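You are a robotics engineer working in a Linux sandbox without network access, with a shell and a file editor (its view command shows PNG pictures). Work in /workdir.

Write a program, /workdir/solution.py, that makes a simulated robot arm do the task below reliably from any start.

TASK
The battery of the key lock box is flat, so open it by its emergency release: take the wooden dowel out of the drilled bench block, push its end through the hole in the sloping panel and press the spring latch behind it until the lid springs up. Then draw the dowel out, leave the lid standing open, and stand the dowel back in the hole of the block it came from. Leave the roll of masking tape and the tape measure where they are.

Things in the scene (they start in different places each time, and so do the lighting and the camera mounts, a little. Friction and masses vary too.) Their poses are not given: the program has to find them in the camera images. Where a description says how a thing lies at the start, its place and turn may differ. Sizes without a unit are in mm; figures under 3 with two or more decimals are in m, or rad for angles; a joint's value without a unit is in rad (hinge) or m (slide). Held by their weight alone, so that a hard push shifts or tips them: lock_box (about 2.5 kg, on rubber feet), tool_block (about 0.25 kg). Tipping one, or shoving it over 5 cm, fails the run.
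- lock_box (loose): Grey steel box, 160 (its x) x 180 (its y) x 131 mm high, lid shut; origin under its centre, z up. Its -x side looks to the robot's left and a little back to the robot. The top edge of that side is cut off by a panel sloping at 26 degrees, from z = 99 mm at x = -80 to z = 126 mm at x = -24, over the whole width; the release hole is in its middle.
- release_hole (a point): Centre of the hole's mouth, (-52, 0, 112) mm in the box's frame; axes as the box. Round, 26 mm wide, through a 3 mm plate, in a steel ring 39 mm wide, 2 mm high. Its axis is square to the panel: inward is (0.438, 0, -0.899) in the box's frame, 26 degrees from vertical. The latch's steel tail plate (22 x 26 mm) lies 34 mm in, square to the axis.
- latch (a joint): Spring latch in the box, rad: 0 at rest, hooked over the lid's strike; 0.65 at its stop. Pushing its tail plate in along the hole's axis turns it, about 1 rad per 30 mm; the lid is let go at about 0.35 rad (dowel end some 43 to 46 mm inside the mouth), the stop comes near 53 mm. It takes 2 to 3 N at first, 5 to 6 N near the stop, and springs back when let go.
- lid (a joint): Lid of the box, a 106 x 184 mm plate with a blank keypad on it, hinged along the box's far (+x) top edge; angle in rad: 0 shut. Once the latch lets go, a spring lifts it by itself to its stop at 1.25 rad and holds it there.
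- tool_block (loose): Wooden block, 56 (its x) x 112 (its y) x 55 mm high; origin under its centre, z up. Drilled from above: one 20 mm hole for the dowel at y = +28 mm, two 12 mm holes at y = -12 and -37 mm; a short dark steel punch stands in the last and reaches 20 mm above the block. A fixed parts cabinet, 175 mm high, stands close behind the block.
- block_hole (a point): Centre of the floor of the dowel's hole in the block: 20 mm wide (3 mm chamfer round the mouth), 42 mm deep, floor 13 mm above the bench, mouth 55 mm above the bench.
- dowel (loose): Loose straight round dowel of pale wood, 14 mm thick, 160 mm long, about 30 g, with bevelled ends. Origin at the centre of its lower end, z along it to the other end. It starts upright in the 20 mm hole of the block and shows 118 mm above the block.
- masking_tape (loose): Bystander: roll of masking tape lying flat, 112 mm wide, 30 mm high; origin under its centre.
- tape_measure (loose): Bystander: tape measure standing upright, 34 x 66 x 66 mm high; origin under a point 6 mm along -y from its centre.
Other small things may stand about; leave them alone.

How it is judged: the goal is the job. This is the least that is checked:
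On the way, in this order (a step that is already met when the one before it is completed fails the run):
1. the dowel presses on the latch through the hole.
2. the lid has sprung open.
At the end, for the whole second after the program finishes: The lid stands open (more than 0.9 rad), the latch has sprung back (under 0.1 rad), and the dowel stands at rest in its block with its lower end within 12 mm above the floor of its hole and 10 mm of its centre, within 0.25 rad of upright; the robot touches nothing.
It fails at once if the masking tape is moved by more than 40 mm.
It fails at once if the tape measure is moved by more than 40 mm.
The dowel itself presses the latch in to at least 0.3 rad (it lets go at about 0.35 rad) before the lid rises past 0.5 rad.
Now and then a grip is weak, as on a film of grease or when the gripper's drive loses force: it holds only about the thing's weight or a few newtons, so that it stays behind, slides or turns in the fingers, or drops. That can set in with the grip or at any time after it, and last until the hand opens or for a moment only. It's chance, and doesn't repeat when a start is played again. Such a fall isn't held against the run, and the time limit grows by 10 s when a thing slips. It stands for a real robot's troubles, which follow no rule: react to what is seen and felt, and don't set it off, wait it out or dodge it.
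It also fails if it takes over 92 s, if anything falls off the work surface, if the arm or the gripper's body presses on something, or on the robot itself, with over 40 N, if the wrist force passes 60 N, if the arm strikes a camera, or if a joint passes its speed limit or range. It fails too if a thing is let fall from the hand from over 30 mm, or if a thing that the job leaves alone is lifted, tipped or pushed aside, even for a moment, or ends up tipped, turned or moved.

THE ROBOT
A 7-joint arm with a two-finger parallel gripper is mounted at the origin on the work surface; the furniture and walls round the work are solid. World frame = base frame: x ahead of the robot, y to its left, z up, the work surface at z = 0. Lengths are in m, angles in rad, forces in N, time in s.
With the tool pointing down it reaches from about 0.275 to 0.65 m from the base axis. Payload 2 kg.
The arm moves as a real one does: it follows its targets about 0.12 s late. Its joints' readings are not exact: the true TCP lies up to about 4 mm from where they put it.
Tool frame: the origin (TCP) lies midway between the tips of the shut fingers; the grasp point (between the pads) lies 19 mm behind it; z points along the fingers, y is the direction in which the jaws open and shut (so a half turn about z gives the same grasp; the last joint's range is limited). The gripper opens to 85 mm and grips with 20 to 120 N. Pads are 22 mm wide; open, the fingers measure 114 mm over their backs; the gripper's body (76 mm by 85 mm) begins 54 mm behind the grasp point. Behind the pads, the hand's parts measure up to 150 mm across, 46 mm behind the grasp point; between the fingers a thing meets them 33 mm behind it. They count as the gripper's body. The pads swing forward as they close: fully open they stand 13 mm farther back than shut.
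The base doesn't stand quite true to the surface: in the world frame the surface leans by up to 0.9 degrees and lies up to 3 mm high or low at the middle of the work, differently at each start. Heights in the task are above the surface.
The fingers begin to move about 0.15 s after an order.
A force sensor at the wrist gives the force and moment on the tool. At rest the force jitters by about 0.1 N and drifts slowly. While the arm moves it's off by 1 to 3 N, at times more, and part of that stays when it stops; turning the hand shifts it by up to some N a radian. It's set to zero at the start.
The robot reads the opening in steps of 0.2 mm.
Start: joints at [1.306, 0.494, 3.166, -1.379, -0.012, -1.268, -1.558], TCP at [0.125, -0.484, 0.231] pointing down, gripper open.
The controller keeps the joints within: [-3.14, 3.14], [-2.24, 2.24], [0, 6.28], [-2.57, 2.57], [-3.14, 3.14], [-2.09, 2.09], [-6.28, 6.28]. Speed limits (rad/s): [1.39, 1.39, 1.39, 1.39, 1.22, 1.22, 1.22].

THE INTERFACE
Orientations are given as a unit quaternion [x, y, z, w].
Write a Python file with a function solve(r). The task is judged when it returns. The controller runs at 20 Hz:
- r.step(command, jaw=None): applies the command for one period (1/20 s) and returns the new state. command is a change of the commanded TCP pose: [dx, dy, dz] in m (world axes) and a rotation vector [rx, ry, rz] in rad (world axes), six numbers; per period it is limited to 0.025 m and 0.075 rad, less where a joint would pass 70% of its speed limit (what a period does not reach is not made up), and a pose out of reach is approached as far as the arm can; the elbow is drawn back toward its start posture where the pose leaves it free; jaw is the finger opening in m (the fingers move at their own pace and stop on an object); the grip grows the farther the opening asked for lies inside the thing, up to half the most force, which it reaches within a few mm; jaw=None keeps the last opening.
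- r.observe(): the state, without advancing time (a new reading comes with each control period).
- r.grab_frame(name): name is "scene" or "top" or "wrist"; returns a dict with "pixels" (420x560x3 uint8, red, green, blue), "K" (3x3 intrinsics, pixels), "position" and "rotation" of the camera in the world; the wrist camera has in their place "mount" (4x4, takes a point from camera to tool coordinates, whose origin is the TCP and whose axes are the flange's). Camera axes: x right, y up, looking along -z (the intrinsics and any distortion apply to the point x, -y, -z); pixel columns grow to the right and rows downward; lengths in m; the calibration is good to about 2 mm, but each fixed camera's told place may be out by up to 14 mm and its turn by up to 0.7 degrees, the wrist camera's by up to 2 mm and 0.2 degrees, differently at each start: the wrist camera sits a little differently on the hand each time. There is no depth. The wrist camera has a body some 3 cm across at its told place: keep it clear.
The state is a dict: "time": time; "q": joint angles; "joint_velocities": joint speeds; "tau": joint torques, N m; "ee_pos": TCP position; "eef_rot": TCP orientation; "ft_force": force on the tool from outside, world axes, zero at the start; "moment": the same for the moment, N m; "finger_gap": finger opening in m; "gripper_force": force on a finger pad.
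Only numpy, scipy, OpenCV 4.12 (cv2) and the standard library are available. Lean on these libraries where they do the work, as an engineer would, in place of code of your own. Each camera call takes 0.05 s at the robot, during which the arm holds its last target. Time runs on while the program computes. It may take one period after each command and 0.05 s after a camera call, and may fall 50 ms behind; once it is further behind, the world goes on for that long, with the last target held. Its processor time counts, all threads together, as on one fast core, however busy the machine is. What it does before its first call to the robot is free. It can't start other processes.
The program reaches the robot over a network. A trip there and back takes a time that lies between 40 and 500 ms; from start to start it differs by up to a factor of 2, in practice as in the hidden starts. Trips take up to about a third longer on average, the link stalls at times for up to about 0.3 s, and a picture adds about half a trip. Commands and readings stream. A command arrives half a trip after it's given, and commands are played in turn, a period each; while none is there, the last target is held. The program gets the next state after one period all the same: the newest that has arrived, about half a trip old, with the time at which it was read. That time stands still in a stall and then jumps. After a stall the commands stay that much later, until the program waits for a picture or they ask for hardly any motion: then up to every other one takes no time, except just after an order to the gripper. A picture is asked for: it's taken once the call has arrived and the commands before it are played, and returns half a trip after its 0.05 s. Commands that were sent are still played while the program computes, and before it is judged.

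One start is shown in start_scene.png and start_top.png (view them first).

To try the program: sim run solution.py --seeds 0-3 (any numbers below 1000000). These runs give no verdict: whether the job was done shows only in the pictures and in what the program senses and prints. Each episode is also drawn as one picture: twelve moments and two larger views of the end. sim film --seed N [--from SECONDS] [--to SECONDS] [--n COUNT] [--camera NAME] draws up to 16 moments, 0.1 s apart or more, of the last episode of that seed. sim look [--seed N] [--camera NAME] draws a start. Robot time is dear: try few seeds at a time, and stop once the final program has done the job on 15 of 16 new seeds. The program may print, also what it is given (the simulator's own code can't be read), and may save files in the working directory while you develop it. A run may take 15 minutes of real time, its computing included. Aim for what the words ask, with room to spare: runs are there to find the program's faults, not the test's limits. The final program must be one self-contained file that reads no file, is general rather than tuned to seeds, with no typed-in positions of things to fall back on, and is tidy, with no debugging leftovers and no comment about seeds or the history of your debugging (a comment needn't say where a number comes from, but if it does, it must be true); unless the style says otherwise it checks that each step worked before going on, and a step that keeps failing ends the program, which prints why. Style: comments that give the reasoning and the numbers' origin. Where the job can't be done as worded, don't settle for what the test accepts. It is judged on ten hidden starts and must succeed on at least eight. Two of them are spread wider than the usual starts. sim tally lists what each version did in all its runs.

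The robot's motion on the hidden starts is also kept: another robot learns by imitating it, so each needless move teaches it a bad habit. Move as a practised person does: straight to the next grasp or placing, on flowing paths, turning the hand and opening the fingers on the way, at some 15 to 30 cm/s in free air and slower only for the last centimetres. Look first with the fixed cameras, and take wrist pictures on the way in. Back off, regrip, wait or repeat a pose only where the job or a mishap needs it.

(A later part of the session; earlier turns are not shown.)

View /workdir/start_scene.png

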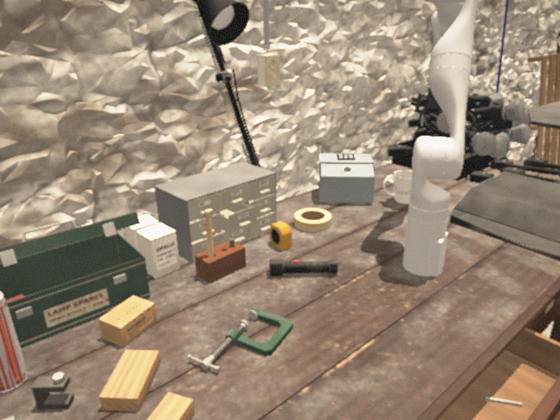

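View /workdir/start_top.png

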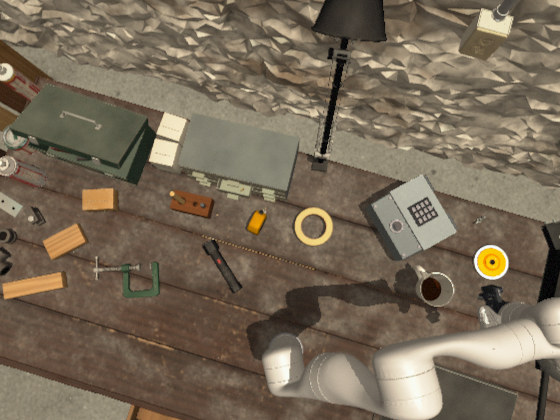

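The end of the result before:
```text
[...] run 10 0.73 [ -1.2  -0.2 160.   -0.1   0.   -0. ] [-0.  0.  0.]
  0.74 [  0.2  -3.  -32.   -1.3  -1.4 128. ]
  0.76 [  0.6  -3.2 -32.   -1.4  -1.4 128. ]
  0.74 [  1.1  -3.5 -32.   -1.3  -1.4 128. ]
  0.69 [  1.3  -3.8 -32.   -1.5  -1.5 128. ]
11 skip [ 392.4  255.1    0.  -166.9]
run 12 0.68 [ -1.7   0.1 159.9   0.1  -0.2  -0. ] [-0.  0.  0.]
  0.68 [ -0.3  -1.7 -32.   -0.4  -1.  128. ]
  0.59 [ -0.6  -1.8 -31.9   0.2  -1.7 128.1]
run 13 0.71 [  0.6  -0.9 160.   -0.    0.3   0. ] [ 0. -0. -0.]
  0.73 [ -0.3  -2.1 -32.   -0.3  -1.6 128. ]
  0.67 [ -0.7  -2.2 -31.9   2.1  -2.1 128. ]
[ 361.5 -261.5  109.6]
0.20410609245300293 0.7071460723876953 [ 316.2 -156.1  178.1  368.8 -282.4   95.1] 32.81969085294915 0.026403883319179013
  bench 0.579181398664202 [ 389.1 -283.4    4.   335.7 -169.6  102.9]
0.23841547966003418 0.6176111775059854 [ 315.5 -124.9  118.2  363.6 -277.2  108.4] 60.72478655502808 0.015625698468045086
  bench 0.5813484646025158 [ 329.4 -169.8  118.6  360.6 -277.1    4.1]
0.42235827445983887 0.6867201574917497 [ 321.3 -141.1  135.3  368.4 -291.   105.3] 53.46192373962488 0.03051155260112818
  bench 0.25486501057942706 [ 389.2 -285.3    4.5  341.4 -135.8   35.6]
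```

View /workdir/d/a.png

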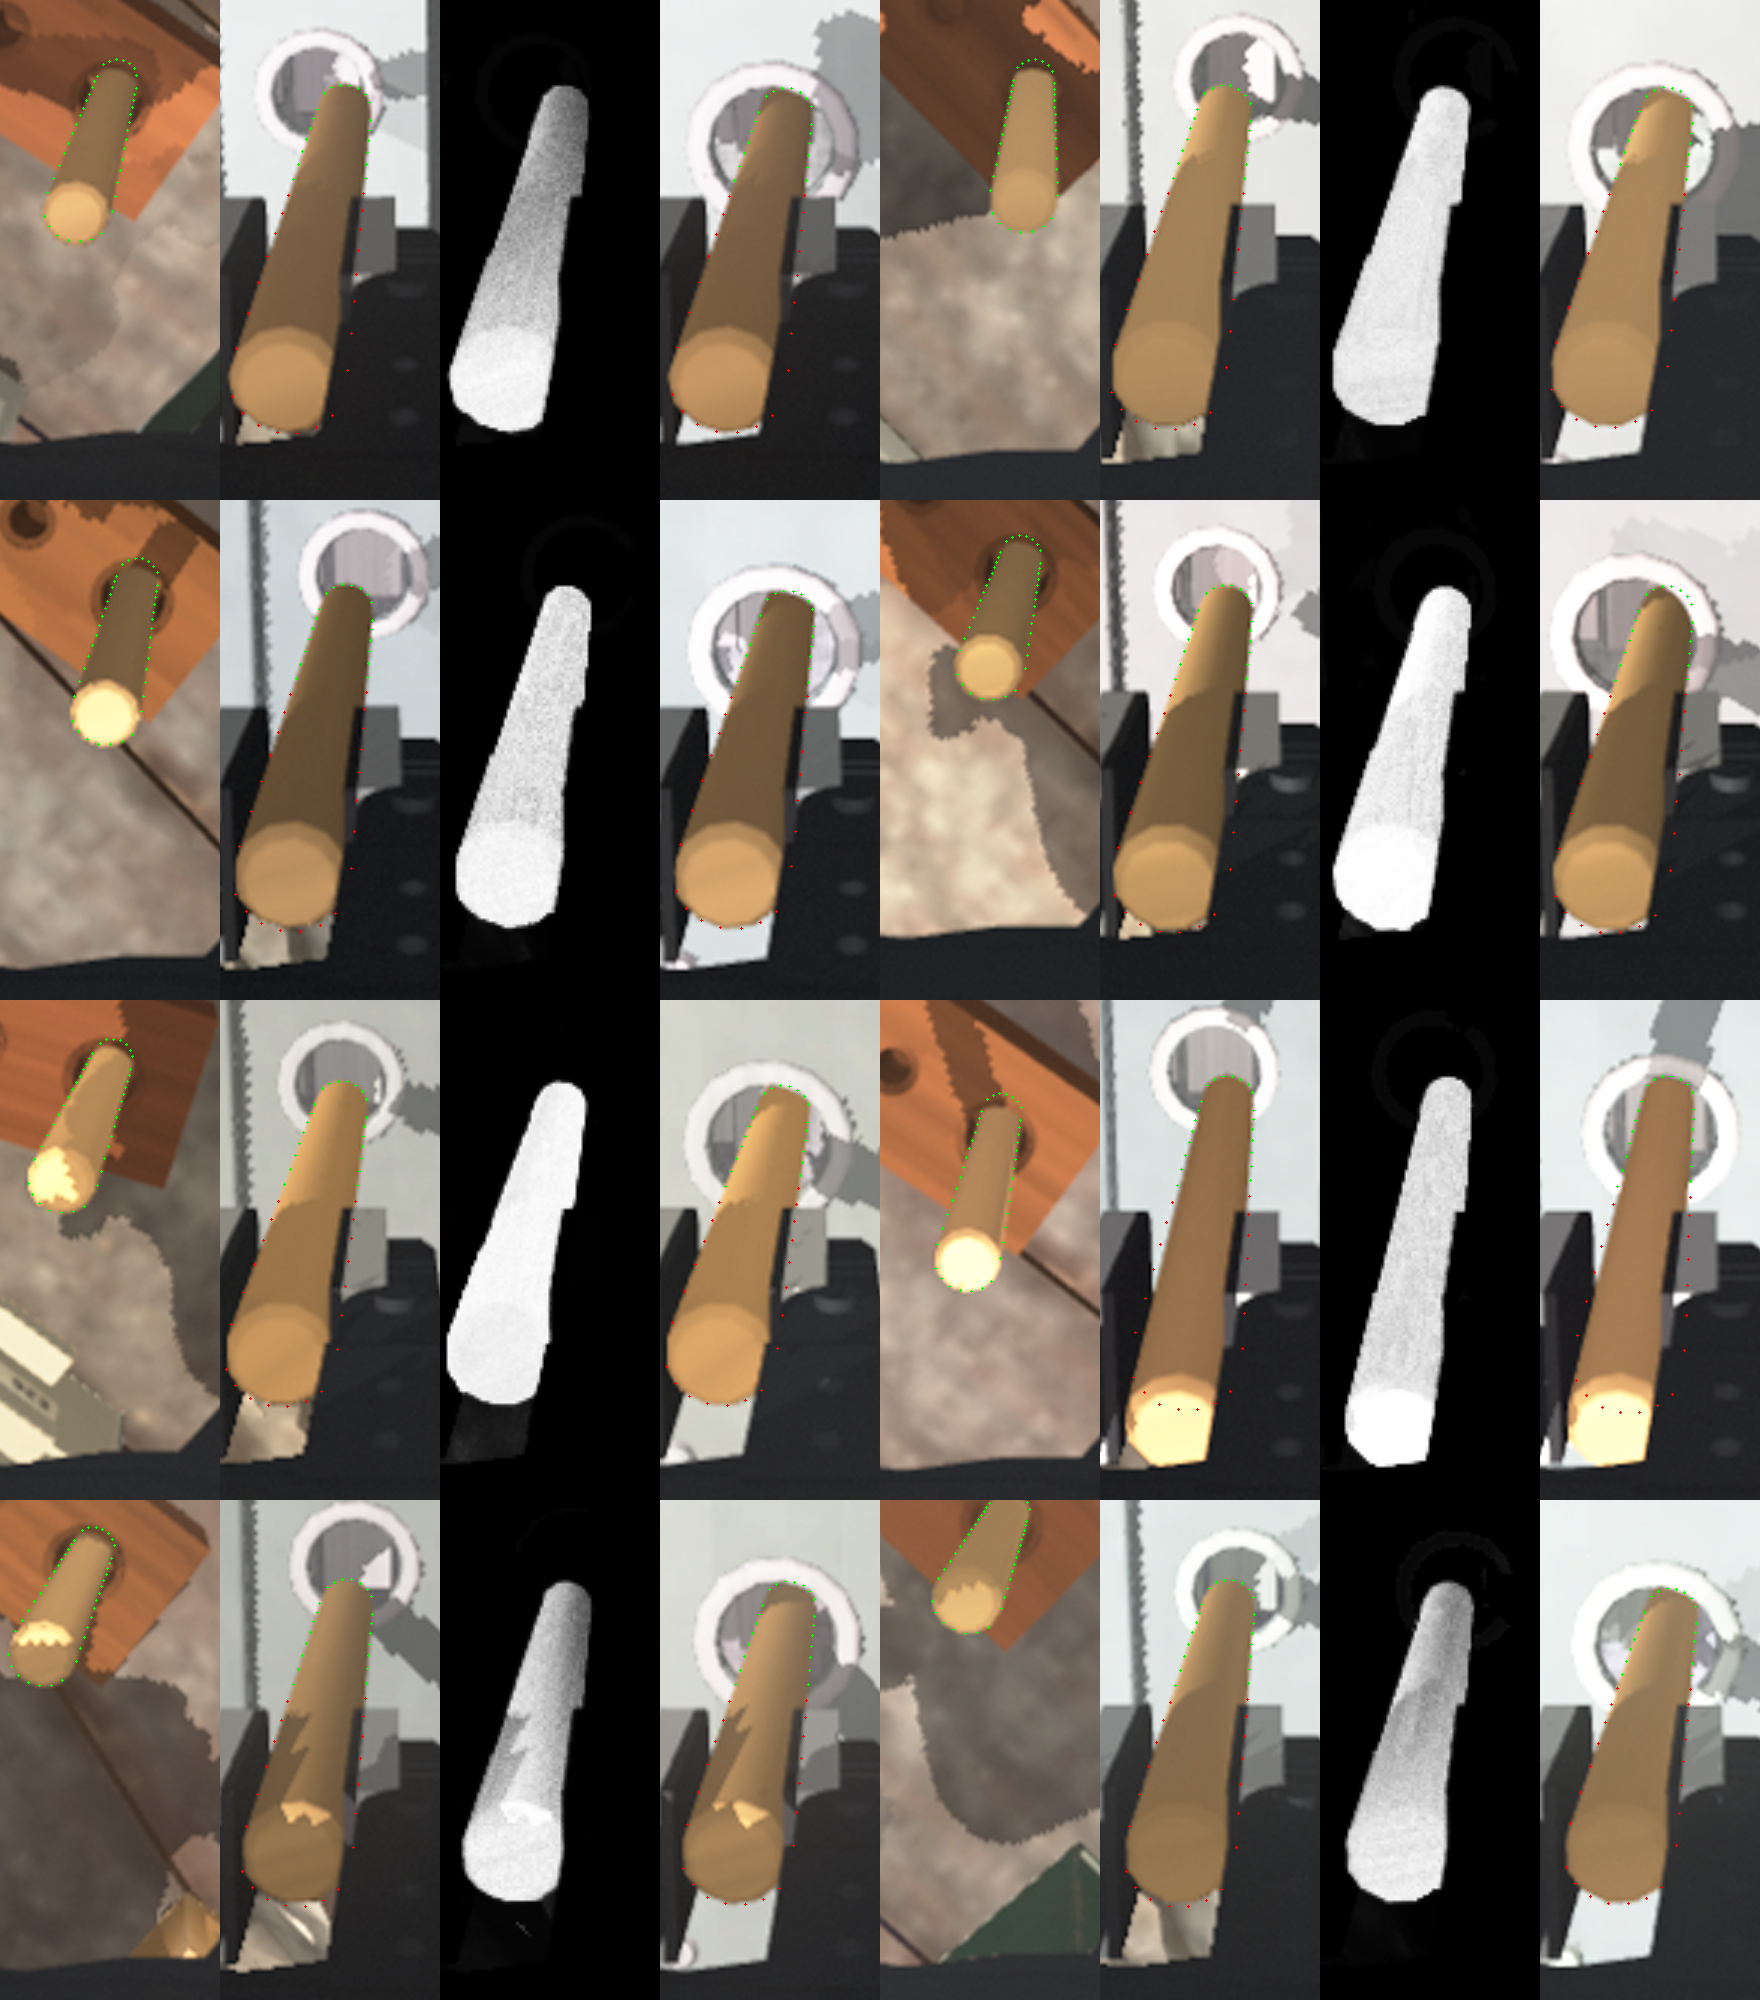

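```bash
cd /workdir; python3 - <<'E'
t=open('inj.py').read()
t=t.replace("""'held' if k.get('held') else '',""","h:=_S['job'].arm.gripping,").replace("if k.get('held') else o[1]","if h else o[1]").replace("o=_fd(*a,**k); print","o=_fd(*a,**k); o[0]>0.2 and print")
open('inj.py','w').write(t)
E
python3 inj.py "J.lid_open" 14; sim run dev.py --seeds 11;python3 inj.py "True" 14; sim run dev.py --seeds 12; python3 inj.py "J.lid_open and p[1]>-0.05" 5; sim run dev.py --seeds 13
```

```text
seed 11: ran (60.98 s, 1.92 s of it while the program computed)
  peaks (forces smoothed over 0.04 s; joint_speed as a share of its limit): {'wrist_N': 23.38, 'joint_speed': 0.7}
  printed:
       fd 5.0 s 1 False 0.73 [322. 396. 167. 323. 396.   7.]
       fd 10.5 s 1 True 0.88 [ -0.  -2. -30.   1.  -2. 130.]
       fd 13.3 s 1 True 0.88 [ -1.  -2. -32.   0.  -3. 128.]
       INJECT 13.3 [ 0.34815174 -0.2313337   0.18134558]
    14.7 s, stand in block: the dowel left the fingers
       fd 16.5 s 1 False 0.95 [ 312. -144.  117.  375. -291.  107.]
       fd 16.5 s 1 False 0.85 [ 378. -296.   70.  314. -150.   88.]
       plan box (70, 0.055)
       fd 20.1 s 2 False 0.54 [ 311. -142.  129.  373. -287.  105.]
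       fd 27.1 s 2 True 0.29 [ 31.  -1. -43. -95.  -0.  56.]
    The grip is weak: the dowel's tip has moved by 39 mm in the hand.
    31.1 s, stand in block: the hand met 12 N
       fd 33.0 s 2 True 0.30 [ 26.  -1. -41. -96.  -0.  63.]
       fd 33.0 s 2 True 0.31 [ 25.  -1. -41. -96.  -0.  64.]
    The grip is weak: the dowel's tip has moved by 8 mm in the hand.
    38.8 s, stand in block: the dowel does not stand in the block
       fd 42.7 s 1 False 0.82 [356. 441.   1. 359. 600.   1.]
       plan bench (55, 0.03)
       fd 48.2 s 2 False 0.60 [359. 439.   0. 364. 599.   0.]
       fd 56.2 s 2 True 0.37 [  21.   -1.  -14. -103.    2.   87.]
       fd 56.2 s 2 True 0.39 [ 19.  -1. -13. -98.   2.  95.]
    The grip is weak: the dowel's tip has moved by 20 mm in the hand.
    59.4 s, stand in block: the hand met 12 N
    Giving up: 'stand in block' failed 4 times.
    saved run 14
seed 11 drawn, picture: /workdir/pics/film_17_11.png
1 run
seed 12: ran (38.53 s, 1.07 s of it while the program computed)
  peaks (forces smoothed over 0.04 s; joint_speed as a share of its limit): {'wrist_N': 4.4, 'joint_speed': 0.66}
  printed:
       fd 4.8 s 1 False 0.50 [396. 272. 174. 398. 272.  14.]
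       INJECT 6.5917 [0.39605596 0.27180532 0.14151356]
    8.1 s, open lid: the dowel left the fingers
       fd 19.5 s 1 False 0.44 [395. 273. 174. 399. 272.  14.]
       fd 21.1 s 1 False 0.47 [395. 273. 174. 399. 272.  14.]
       fd 26.2 s 1 True 0.80 [  0.  -1. -31.  -0.  -1. 129.]
       fd 29.2 s 1 True 0.79 [ -0.  -1. -31.   0.  -1. 129.]
       fd 32.8 s 1 True 0.52 [ -0.  -1. -31.  -0.  -1. 129.]
       fd 36.4 s 1 False 0.49 [398. 272. 173. 398. 271.  13.]
    Done: the lid stands open and the dowel is back in its block.
    saved run 15
seed 12 drawn, picture: /workdir/pics/film_18_12.png
1 run
seed 13: ran (47.45 s, 2.14 s of it while the program computed)
  peaks (forces smoothed over 0.04 s; joint_speed as a share of its limit): {'wrist_N': 18.28, 'joint_speed': 0.63}
  printed:
       fd 5.1 s 1 False 0.71 [375. 378. 175. 375. 379.  15.]
       fd 10.8 s 1 True 0.73 [  0.  -2. -30.   0.  -2. 130.]
       fd 13.8 s 1 True 0.67 [ -1.  -2. -31.   2.  -2. 129.]
       INJECT 15.2083 [ 0.33938644 -0.04008524  0.28345887]
    16.3 s, stand in block: the dowel left the fingers
       fd 17.8 s 1 False 0.85 [354.  -1.   8. 430. 139.   8.]
       plan bench (55, 0.055)
       fd 22.9 s 2 False 0.47 [354.  -2.   6. 431. 139.   6.]
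       fd 32.4 s 2 True 0.35 [ 47.  -2. -31. -82.  -2.  64.]
       fd 32.4 s 2 True 0.36 [ 25.  -1. -19. -87.  -2.  95.]
    The grip is weak: the dowel's tip has moved by 32 mm in the hand.
    38.5 s, stand in block: the dowel does not stand in the block
       fd 41.1 s 1 False 0.88 [446. 385.   8. 477. 228.   8.]
    41.1 s, pick up: the dowel lies where the hand has no room to take it
       fd 42.6 s 1 False 0.88 [446. 384.   8. 478. 227.   8.]
    42.6 s, pick up: the dowel lies where the hand has no room to take it
       fd 44.1 s 1 False 0.88 [446. 384.   8. 478. 227.   8.]
    44.1 s, pick up: the dowel lies where the hand has no room to take it
       fd 45.6 s 1 False 0.89 [446. 384.   8. 478. 227.   8.]
    45.6 s, pick up: the dowel lies where the hand has no room to take it
    Giving up: 'pick up' failed 4 times.
    saved run 16
seed 13 drawn, picture: /workdir/pics/film_19_13.png
1 run
```

```bash
cd /workdir; cat > t9.py <<'E'
from solution import *
from draw import *
import pickle,time
np.set_printoptions(precision=1,suppress=True)
ims=[]
for run,h in ((16,[[.045,0,-.032],[-.086,0,.060]]),(14,[[.05,0,-.037],[-.1,0,.018]])):
    F=pickle.load(open('d/run%d.pkl'%run,'rb'))['frames'];V=[View(f['f'],f['after']) for f in F]
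    k=[f['name'] for f in F].index('scene');w,sc=V[k-1],V[k]
    box,block=survey(V[0]);b0=refine(V[1],'',BLOCK_EDGES,block);block=refine(w,'',BLOCK_EDGES,b0)
    seen=refine(sc,'',BLOCK_EDGES,block,20);print(b0*1e3,block*1e3,seen*1e3)
    im=draw(sc,placed(seen,BLOCK_EDGES),5)
    sc.eye=sc.eye+place(block,BLOCK_MOUTH)-place(seen,BLOCK_MOUTH)
    c,e=dowel_in_hand([w],np.array(h));print(c,e.ravel()*1e3)
    im=draw(sc,outline(sc,w.from_tool(e)),5,im,(255,0,0));u,v=(sc.project(place(block,BLOCK_MOUTH))*5).astype(int)
    ims.append(np.hstack([im[v-600:v+240,u-300:u+300],cv2.resize(sc.wood*255,None,fx=5,fy=5)[v-600:v+240,u-150:u+150,None].repeat(3,2).astype('u1'),draw(w,np.concatenate([outline(w,w.from_tool(e)),placed(block,BLOCK_EDGES)]),2)]))
cv2.imwrite('d/a.png',np.vstack(ims))
E
python3 t9.py; cp d/a.png d/b.png; python3 show.py 15 | head -8
```

View /workdir/d/b.png

View /workdir/d/a.png

```text
[ 367.7  351.8    2.3 -249. ] [ 370.   351.9    0.8 -248.1] [ 358.6  349.9    6.2 -256.2]
0.8869859907362196 [ 41.3  -2.2 -32.7 -83.4  -2.1  67.6]
[ 317.5  368.7   -5.8 -184.8] [ 315.5  365.3   -6.1 -177.3] [ 313.   349.   -11.4 -151.9]
0.5182564075176532 [ 45.6  -1.4 -41.3 -97.7  -1.9  30. ]
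0 top 0 0.0 0.41 [ 0.1251 -0.4841  0.2313] [ 0.1251 -0.4841  0.2313]
1 wrist 74 4.19 4.78 [0.3966 0.2516 0.2349] [0.397  0.2828 0.2259]
2 wrist 161 9.19 9.78 [0.3619 0.085  0.2827] [0.362  0.0849 0.28  ]
3 top 161 10.0 10.57 [0.3619 0.0849 0.28  ] [0.3619 0.0849 0.28  ]
4 wrist 227 14.03 14.66 [ 0.0851 -0.493   0.3014] [ 0.063  -0.5162  0.2799]
5 wrist 309 18.89 19.48 [0.3976 0.2465 0.2949] [0.3984 0.2717 0.2799]
6 wrist 326 20.5 21.08 [0.3989 0.272  0.2561] [0.3984 0.2717 0.2265]
7 wrist 416 25.63 26.25 [ 0.3274 -0.1445  0.2692] [ 0.3269 -0.1719  0.2531]
```

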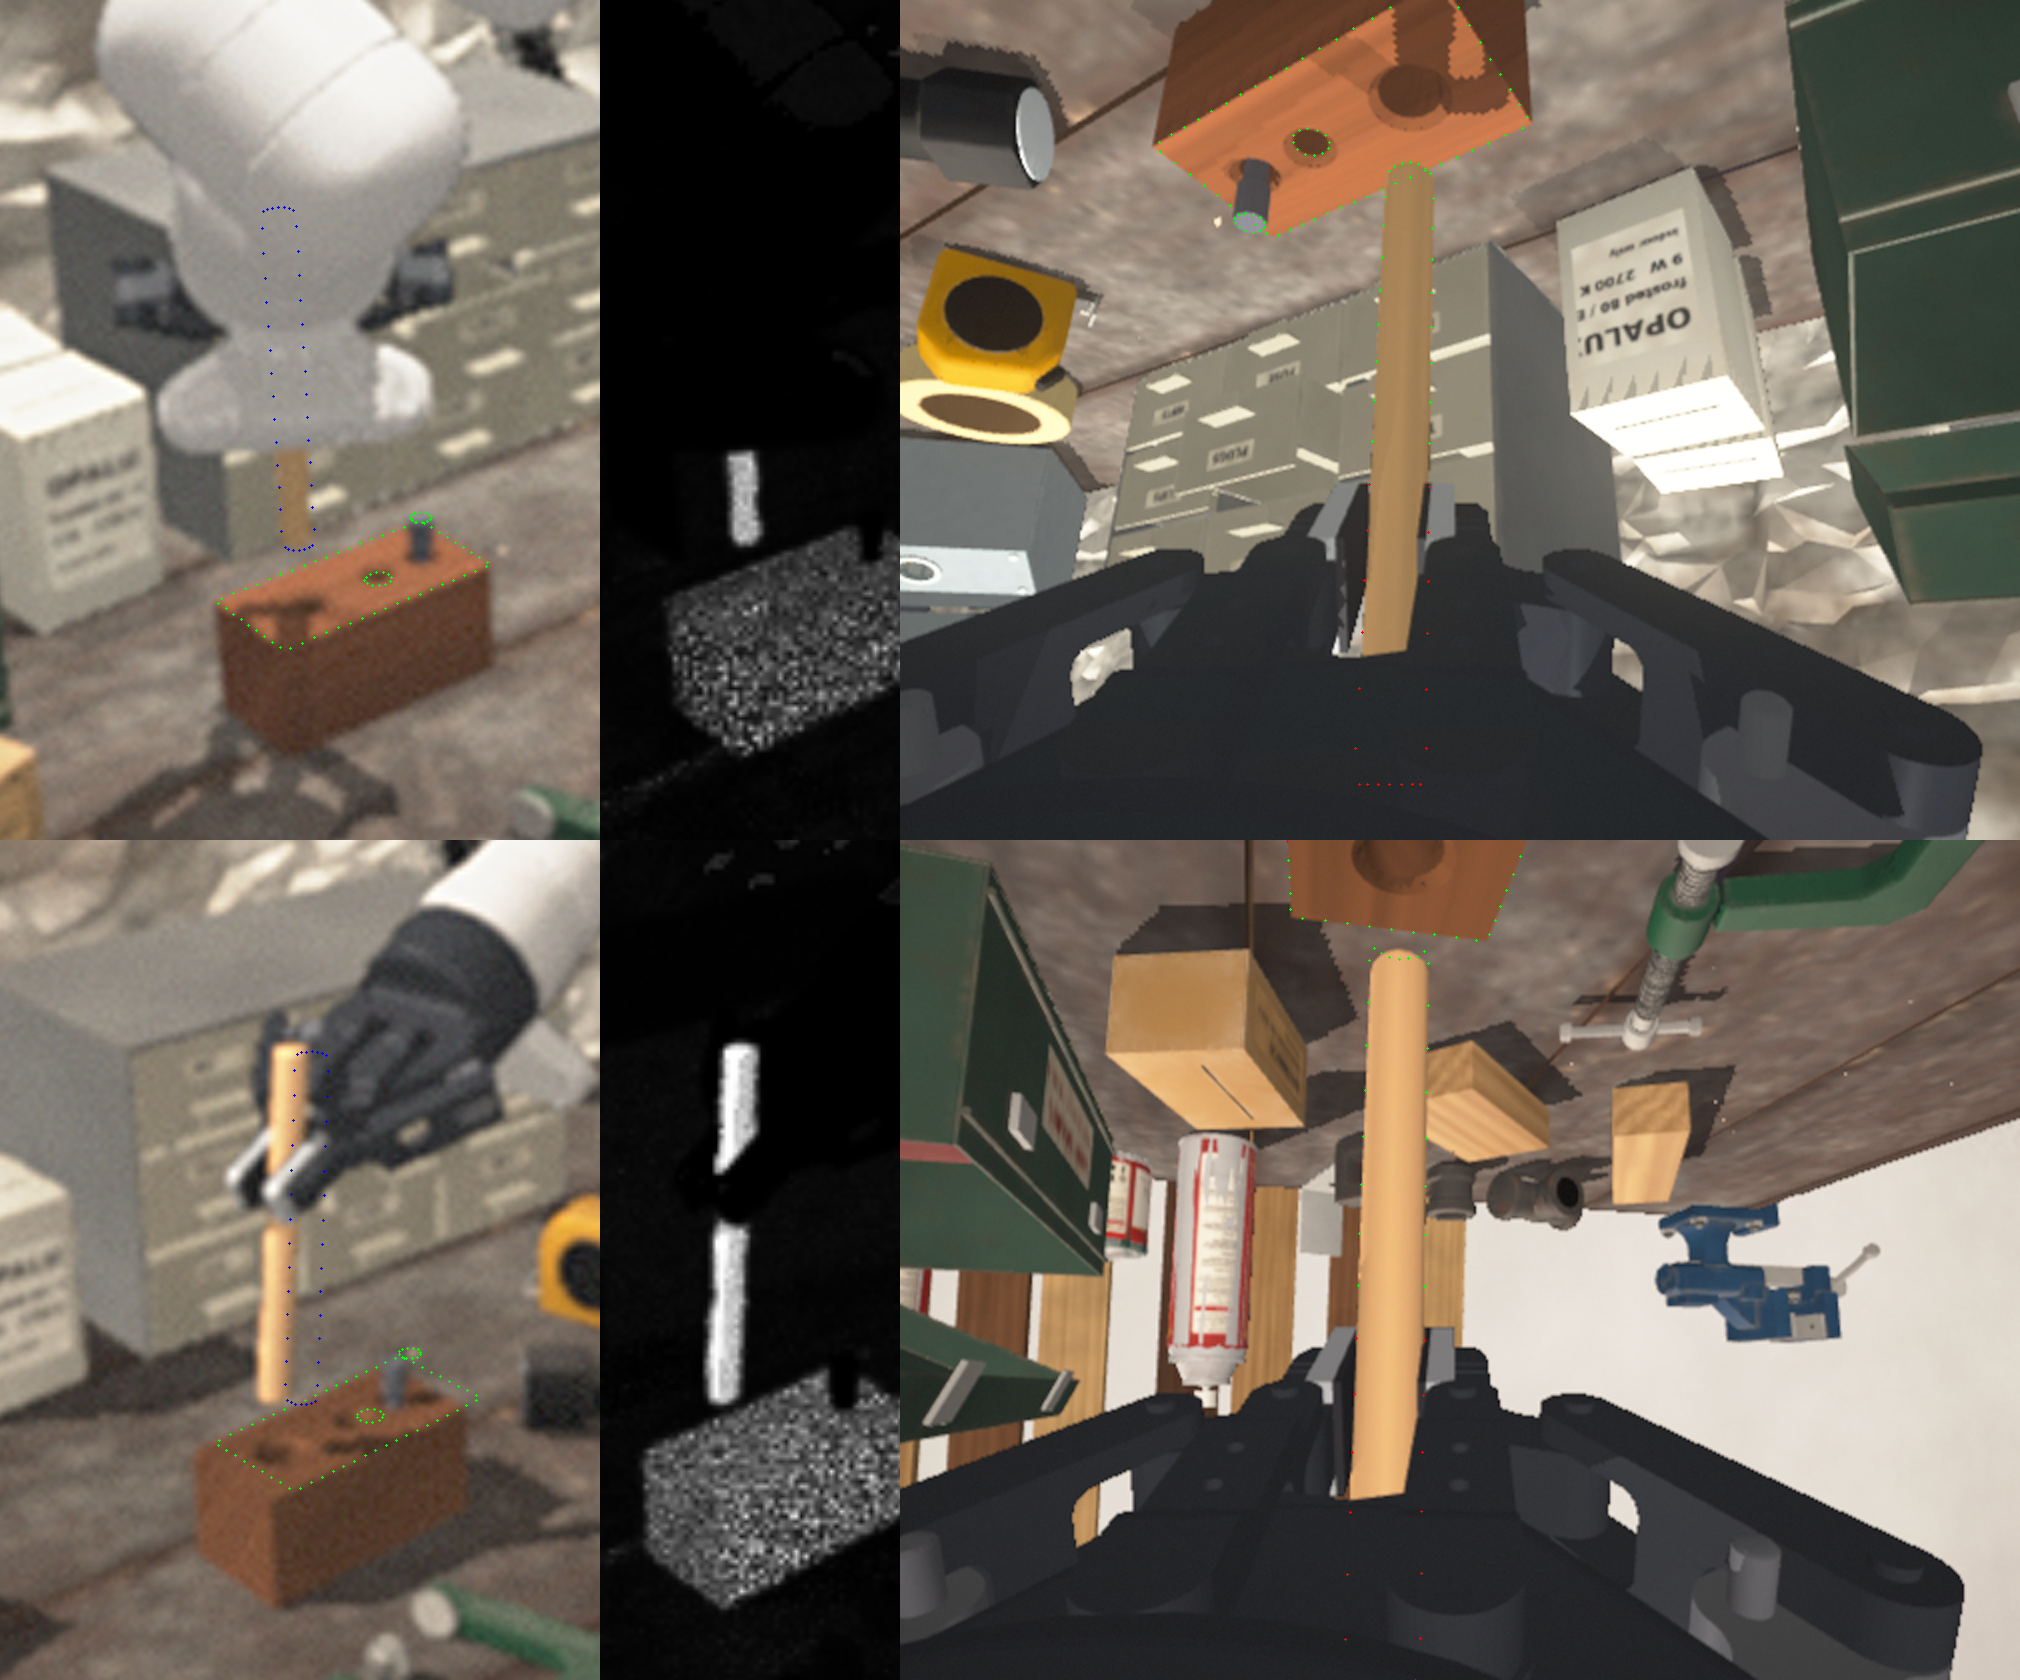

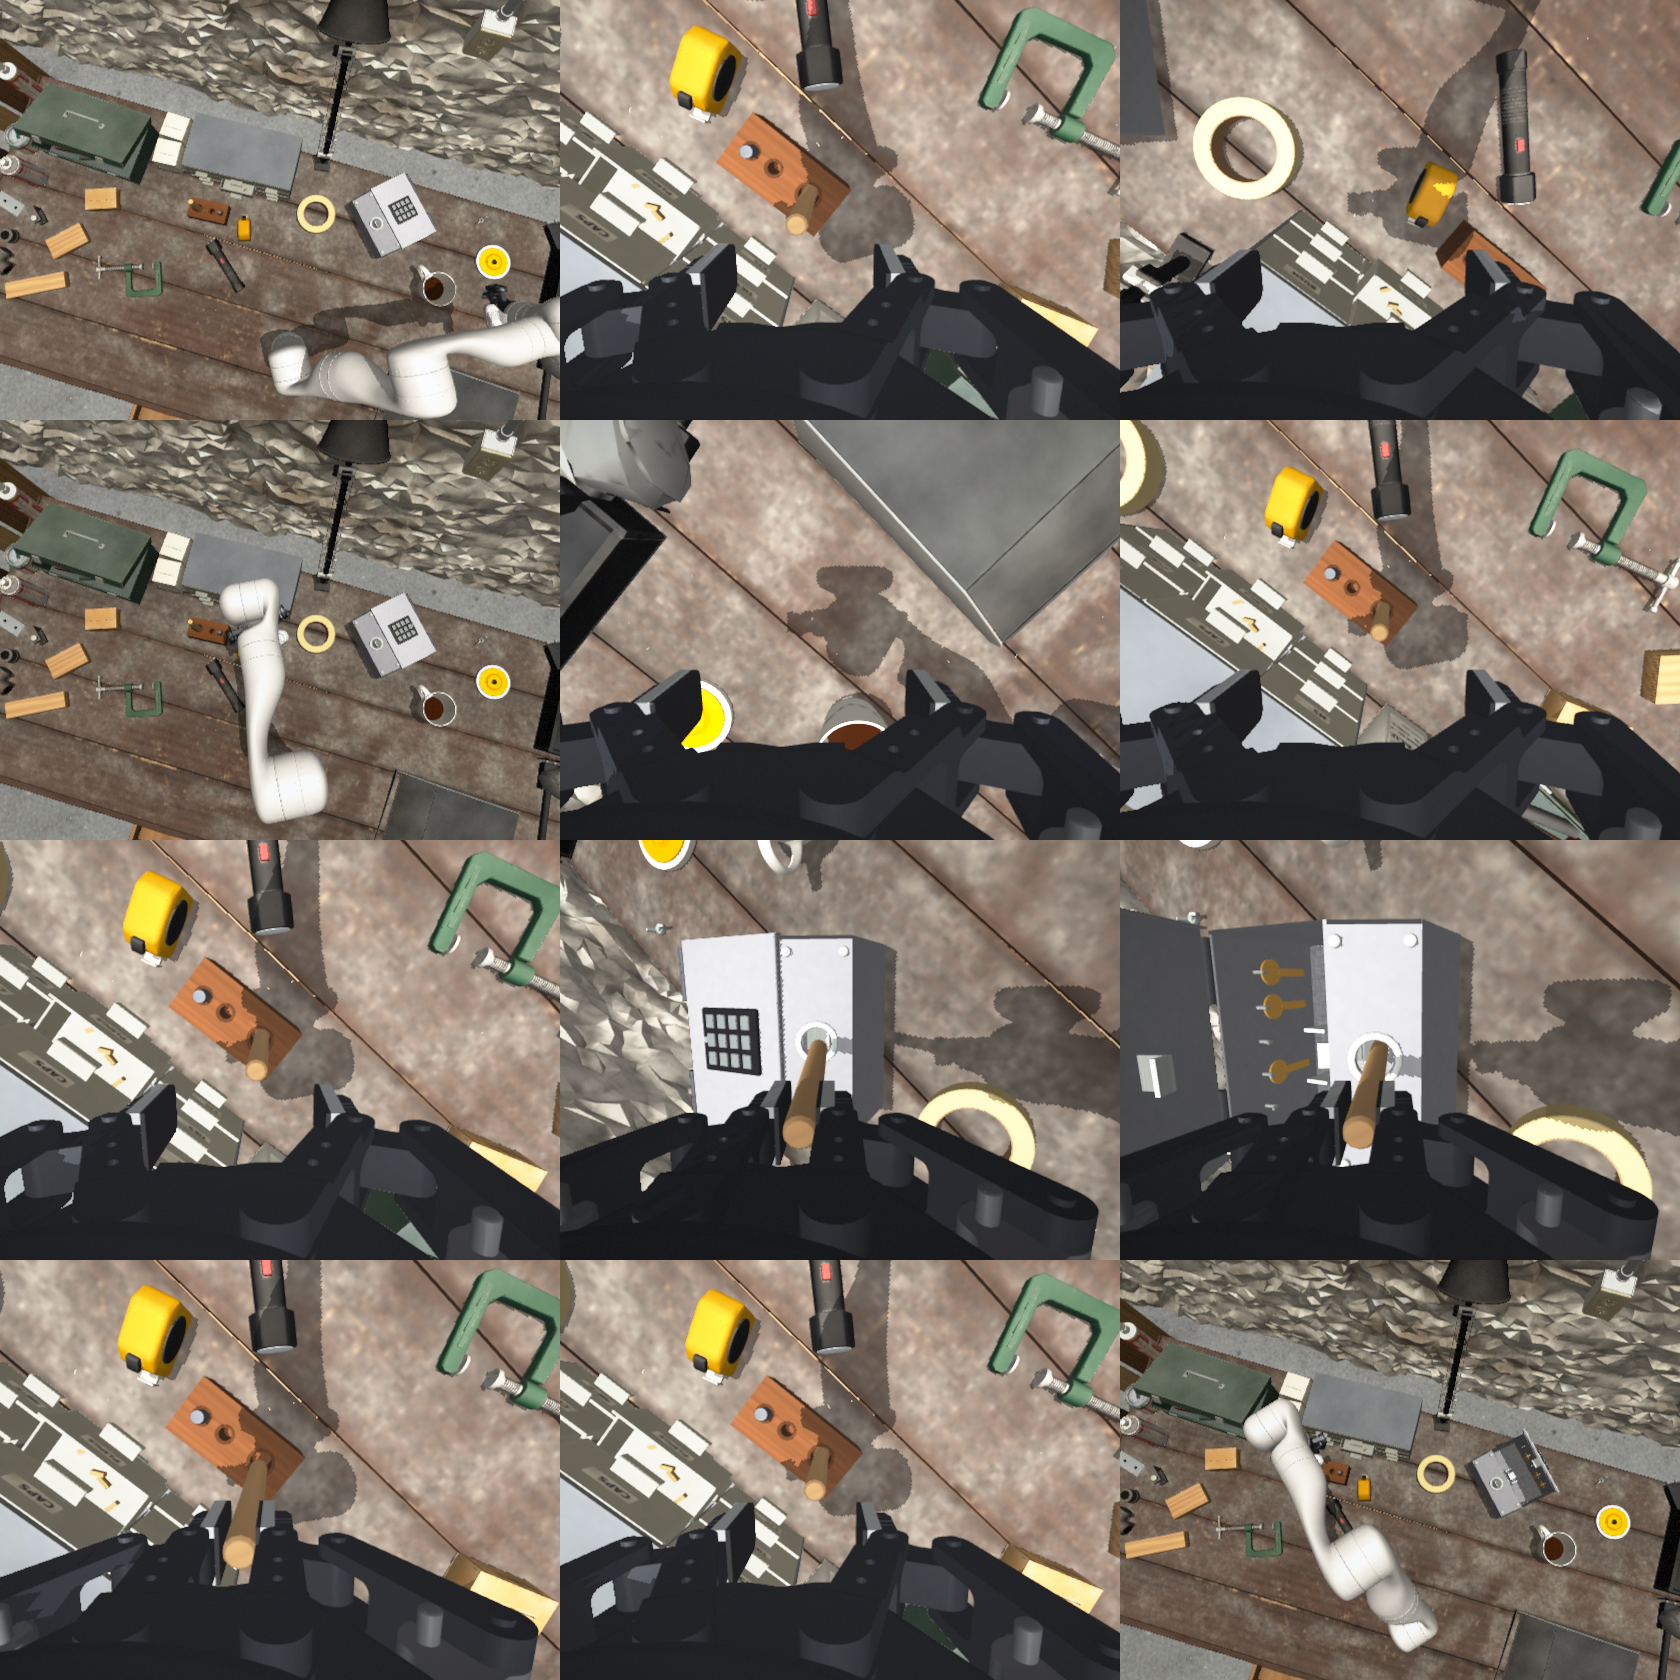

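```bash
cd /workdir; python3 - <<'E'
from ed import *
between('    sight = unit(top - view.eye)\n','    return np.concatenate([np.stack(part','''    side = unit(np.cross(axis, top - view.eye))
    radius = DOWEL_R + grow
    along = np.linspace(0.04, 0.96, 14)[:, None] * DOWEL_LEN
    parts = [(top + along * axis + s * radius * side, axis + 0 * along) for s in (-1, 1)]
    t = np.radians(np.linspace(-60, 60, 7))[:, None]
    for end, outward in ((top, -axis), (top + DOWEL_LEN * axis, axis)):
        # Of each end's rim, the half that bulges out of the outline; 1 mm in for the bevel.
        sight = unit(end - view.eye)
        facing = np.sum(outward * sight, axis=-1, keepdims=True)
        bulge = unit(sight - facing * outward) * np.where(facing > 0, -1, 1)
        centre = end + (grow * np.sqrt(1 - facing ** 2) - 0.001 * np.abs(facing)) * outward
        parts.append((centre + radius * (np.cos(t) * bulge + np.sin(t) * side),
                      np.cos(t) * side - np.sin(t) * bulge))
''')
between('    def side_view','    def check_lid','')
rep('''        views = [arm.look()]
        self.block = refine(views[0], "block", BLOCK_EDGES, self.block)
        if not is_straight(self.held):
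            views += self.side_view()
        if self.check_grip(*views) > 0.04:
            raise Mishap("the dowel has turned in the hand")
''','''        view = arm.look()
        if self.check_grip(view) > 0.04:
            raise Mishap("the dowel has turned in the hand")
        self.block = refine(view, "block", BLOCK_EDGES, self.block)
''')
rep('def check_grip(self, *views)','def check_grip(self, view)')
rep('dowel_in_hand(views, self.held)','dowel_in_hand(view, self.held)')
rep('def dowel_in_hand(views, expected)','def dowel_in_hand(view, expected)')
rep('    view, axis = views[0], axis_of(expected)','    axis = axis_of(expected)')
rep('find_dowel(views, view.from_tool(np','find_dowel([view], view.from_tool(np')
rep('''def refine(view, name, edges, pose, reach=44):
    """Pose of block or box, given a rough one. In a wrist picture 44 px are some 40 mm."""''','''def refine(view, name, edges, pose):
    """Pose of block or box from a wrist picture, given one that is good to 40 mm (44 px)."""''')
rep('np.radians([-3, 0, 3]), reach)','np.radians([-3, 0, 3]), 44)')
rep('[:2]) < 0.05\n        self.seat','[:2]) < 0.1\n        self.seat')
rep('def bars(view, wood, z, count):','def bars(view, wood, z, count, least):')
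rep('''        if strength > 8:  # a whole dowel in good light gives about 50''','''        if strength > 50 * least:  # a whole dowel in good light gives about 50''')
rep('''    """Ends of the streaks of wood most like a dowel that lies flat at the height z."""''','''    """Ends of the streaks of wood most like a dowel lying at height z, or a share `least` of one."""''')
rep('bench + DOWEL_R, 3)','bench + DOWEL_R, 3, 0.15)')
rep('bars(top, new, DOWEL_R, 1)]','bars(top, new, DOWEL_R, 1, 0.35) if ends[:, 0].max() > 0.1]')
save()
E
sed -i 's/dowel_in_hand(\[v\],h)/dowel_in_hand(v,h)/' t6.py
cat > t9.py <<'E'
from solution import *
from draw import *
import solution as S
import pickle,time
np.set_printoptions(precision=1,suppress=True)
ims=[]
for run,k,ang,g in ((8,4,45,.055),(12,6,55,.055),(13,6,55,.055),(16,6,55,.055)):
    D=pickle.load(open('d/run%d.pkl'%run,'rb'));F=D['frames'];V=[View(f['f'],f['after']) for f in F]
    box,block=survey(V[0]);b0=refine(V[1],'',BLOCK_EDGES,block)
    st=bars(V[k-2],V[k-2].wood,.007,3,.15);c,e=dowel_on_bench([V[k-2]],st,0.);c,e=dowel_on_bench([V[k-2],V[k-1]],[e],0.)
    s=next(l[2] for l in D['log'][F[k-1]['i']:] if l[2]['gripper_force']>15)
    h=Rot.from_quat(s['eef_rot']).inv().apply(e-s['ee_pos']);h=h if h[1,2]>h[0,2] else h[::-1]
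    print(run,'bench',e.ravel()*1e3,'expected',h.ravel()*1e3);h[:,1]=0
    w=V[k];block=refine(w,'',BLOCK_EDGES,b0)
    for R in (.007,.0069,.0068):
        S.DOWEL_R=R;c,e=dowel_in_hand(w,h);print('   ',R,'%.2f'%c,e.ravel()*1e3,'lateral',np.cross(e[1]-h[1],axis_of(h))[1]*1e3)
    S.DOWEL_R=.007
    ims.append(draw(w,outline(w,w.from_tool(e)),5)[200:1700,1100:1500])
cv2.imwrite('d/a.png',np.hstack(ims))
E
python3 t9.py
```

View /workdir/d/a.png

```text
8 bench [364.4 -26.7  32.9 376.1 130.8   7.1] expected [ 48.4  -0.1 -57.8 -69.8   0.1  50. ]
    0.007 0.75 [ 43.4   0.3 -53.4 -74.5  -0.2  54.7] lateral -0.29196500180983953
    0.0069 0.75 [ 44.9   0.5 -53.8 -74.4  -0.4  52.8] lateral 1.0654796569806395
    0.0068 0.74 [ 47.4   0.5 -54.4 -74.2  -0.6  49.6] lateral 3.3355868457067563
12 bench [365.9 -29.9   6.5 425.2 118.7   6.7] expected [ 46.3  -0.1 -29.2 -84.7  -0.   62.6]
    0.007 0.78 [ 44.8  -1.2 -31.1 -81.   -2.2  67.7] lateral -6.294654059659099
    0.0069 0.78 [ 45.4  -1.2 -31.2 -81.   -2.2  66.8] lateral -5.555677185024847
    0.0068 0.78 [ 46.   -1.1 -31.4 -81.   -2.2  65.9] lateral -4.8214002682053065
13 bench [352.5  -2.1   6.7 424.6 140.7   6.8] expected [ 42.8   3.2 -27.9 -88.5   3.5  63.5]
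    0.007 0.88 [ 42.   -1.7 -29.  -86.2  -3.5  66.8] lateral -4.045577594902788
    0.0069 0.88 [ 42.5  -1.7 -29.1 -86.2  -3.6  66. ] lateral -3.417821288640144
    0.0068 0.88 [ 42.7  -1.5 -29.2 -86.2  -3.6  65.6] lateral -3.0745459774269057
16 bench [354.3  -2.1   6.7 430.4 138.6   6.8] expected [ 44.8  -0.  -29.3 -86.3   0.2  62.4]
    0.007 0.89 [ 44.4  -1.9 -30.7 -83.7  -2.3  65.2] lateral -3.814000681764089
    0.0069 0.89 [ 45.   -1.7 -30.9 -83.6  -2.4  64.2] lateral -3.0261820038741307
    0.0068 0.89 [ 45.   -1.7 -30.8 -83.7  -2.4  64.1] lateral -2.9136701097980504
```

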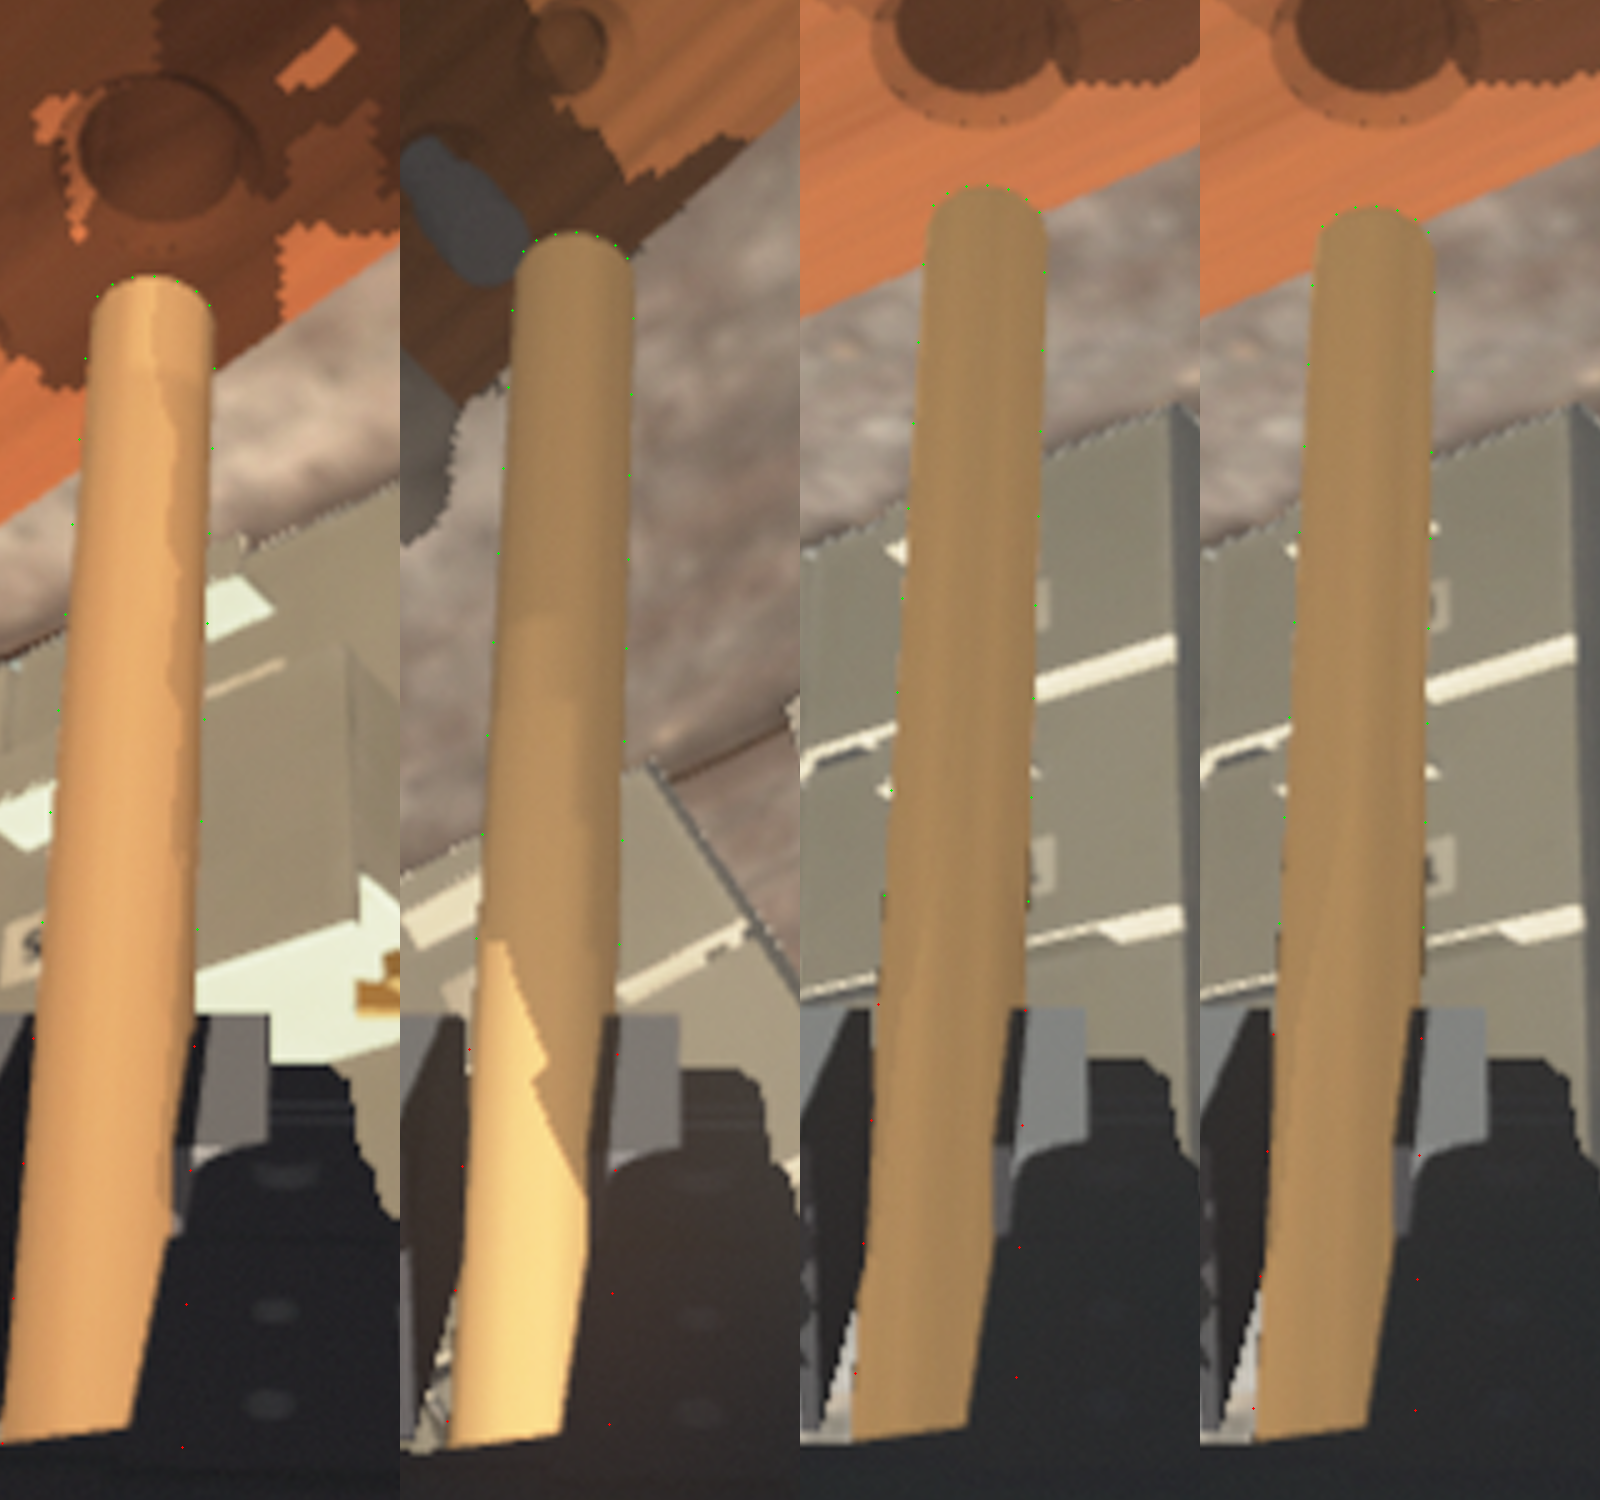

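```bash
cd /workdir; python3 - <<'E'
from ed import *
rep('    radius = DOWEL_R + grow\n','    radius = 0.99 * DOWEL_R + grow  # the pictures show it faceted, so a little thinner\n')
rep('''3 * np.arctan(off / 0.002), 1.5 * np.arctan(slid / 0.006)], axis=-1)''','''3 * np.arctan(off / 0.002), 1.5 * np.arctan(slid / 0.006),
                         np.arctan(np.cross(axis, axis_of(ends))[..., 1] / 0.02)], axis=-1)''')
rep('def follow(self, legs, jaw=None):','def follow(self, legs, jaw=None, limit=BUMP_FORCE):')
rep('force > BUMP_FORCE * (1 + fast)','force > limit * (1 + fast)')
between('        leg = self.aim(place(self.block, BLOCK_MOUTH), -UP, arm.rot)\n        entry','        self.let_go(OPEN_JAW)','''        self.lower_into_block()
''')
rep('''    def check_lid(self):''','''    def lower_into_block(self):
        """Down to 3 mm above the hole's floor, which is more than the measurement's error."""
        arm, mouth = self.arm, place(self.block, BLOCK_MOUTH)
        # The camera tells the distance of a tip held askew to only some 4 mm. That one goes in
        # slowly, and if it meets the rim it is tried farther from the hand, then nearer.
        straight = is_straight(self.held)
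        speed, limit, shifts = (0.045, BUMP_FORCE, [0]) if straight else (0.013, 6.0, [0, 0.005, -0.005])
        near = arm.rot
        for shift in shifts:
            leg = self.aim(mouth + shift * near.apply(UP) * [1, 1, 0], -UP, near)
            try:
                arm.follow([leg(-0.010, 0.08), leg(0.008, speed), leg(BLOCK_DEPTH - 0.012, 1.8 * speed),
                            leg(BLOCK_DEPTH - 0.003, speed)], limit=limit)
                return
            except Bump:
                if (mouth - arm.pos - arm.rot.apply(self.held[1]))[2] > 0.022:
                    return  # this deep, it has met the floor or the wall: it will stand if let go
        raise Mishap("the dowel does not go into the block's hole")

    def check_lid(self):''')
between("            # Beyond 45 degrees a long tip","            options.append((cost, (order","""            # The block's hole should come within 36 degrees of the tool's axis as seen from the
            # wrist camera on the side away from the fingers; farther out it leaves the picture.
            hole = held[1] + HOVER * axis_of(held) - WRIST_CAMERA
            cost += 0.5 * max(np.degrees(np.arctan2(-hole[0], hole[2])) - 12, 0) + 20 * abs(from_top - 0.035)
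""")
rep("""            # The block's hole should come within 36 degrees of the tool's axis as seen from the
            # wrist camera on the side away from the fingers; farther out it leaves the picture.
""","""            # The block should stay in the wrist picture, which ends 18 degrees from the tool's
            # axis on the side away from the fingers.
""")
rep('HAND = np.array(','WRIST_CAMERA = np.array([-0.056, -0.014, -0.154])\nHAND = np.array(')
rep('[(-0.056, -0.014, -0.154, 0.025)]','[(*WRIST_CAMERA, 0.025)]')
rep('TRIES = 4','TRIES = 5')
save()
E
python3 t9.py | grep -v 0.006; python3 inj.py "J.lid_open" 14; sim run dev.py --seeds 11; python3 inj.py "J.lid_open and p[1]>-0.05" 5; sim run dev.py --seeds 13
```

```text
8 bench [365.  -17.8  38.5 376.6 138.5   6.1] expected [ 38.   -0.  -57.6 -75.7   0.2  55. ]
    0.007 0.75 [ 38.2  -0.5 -58.2 -74.5  -0.3  55.4] lateral -1.1078771129092697
12 bench [366.  -29.8   6.4 425.3 118.8   6.6] expected [ 46.3  -0.2 -29.1 -84.7  -0.1  62.7]
    0.007 0.78 [ 49.3  -1.  -31.9 -80.5  -2.4  61.7] lateral -1.5808564287276554
13 bench [352.3  -2.1   6.8 424.7 140.6   6.8] expected [ 42.9   3.4 -27.9 -88.5   3.4  63.4]
    0.007 0.88 [ 44.8  -1.6 -29.6 -85.8  -3.7  62.8] lateral -1.065349583838395
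16 bench [354.4  -2.1   6.7 430.5 138.7   6.8] expected [ 44.8  -0.  -29.3 -86.4   0.2  62.4]
    0.007 0.89 [ 47.1  -1.9 -31.2 -83.3  -2.4  61.4] lateral -0.9419150130358175
seed 11: ran (34.96 s, 1.12 s of it while the program computed)
  peaks (forces smoothed over 0.04 s; joint_speed as a share of its limit): {'wrist_N': 4.36, 'joint_speed': 0.7}
  printed:
       fd 5.0 s 1 False 0.72 [322. 396. 167. 323. 396.   7.]
       fd 10.6 s 1 True 0.89 [ -0.  -2. -25.   1.  -2. 135.]
       fd 13.3 s 1 True 0.88 [ -0.  -2. -26.   0.  -3. 134.]
       INJECT 13.3417 [ 0.3464862  -0.22877593  0.18724802]
    14.8 s, stand in block: the dowel left the fingers
       fd 16.6 s 1 False 0.95 [ 311. -142.  128.  373. -288.  105.]
       fd 16.6 s 1 False 0.65 [ 382. -305.   57.  320. -158.   50.]
       plan box (55, 0.08)
       fd 20.2 s 2 False 0.61 [ 312. -143.  123.  374. -289.  106.]
       fd 27.0 s 1 True 0.74 [ 61.  -1. -71. -61.  -2.  33.]
       fd 33.0 s 1 False 0.52 [318. 392. 168. 321. 393.   8.]
    Done: the lid stands open and the dowel is back in its block.
    saved run 17
seed 11 drawn, picture: /workdir/pics/film_20_11.png
1 run
seed 13: ran (39.6 s, 1.0 s of it while the program computed)
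  peaks (forces smoothed over 0.04 s; joint_speed as a share of its limit): {'wrist_N': 5.0, 'joint_speed': 0.62}
  printed:
       fd 5.1 s 1 False 0.70 [375. 378. 175. 374. 379.  15.]
       fd 10.8 s 1 True 0.73 [ -0.  -2. -30.   0.  -2. 130.]
       fd 13.8 s 1 True 0.67 [ -1.  -2. -31.   2.  -2. 129.]
       INJECT 15.1583 [ 0.33944838 -0.03993172  0.28344743]
    16.2 s, stand in block: the dowel left the fingers
       fd 17.7 s 1 False 0.84 [366.  -3.   8. 432. 143.   8.]
       plan bench (55, 0.055)
       fd 22.9 s 2 False 0.49 [367.  -4.   6. 432. 142.   6.]
       fd 31.6 s 1 True 0.89 [ 47.  -1. -30. -84.  -2.  63.]
       fd 37.4 s 1 False 0.90 [380. 377. 174. 377. 379.  14.]
    Done: the lid stands open and the dowel is back in its block.
    saved run 18
seed 13 drawn, picture: /workdir/pics/film_21_13.png
1 run
```

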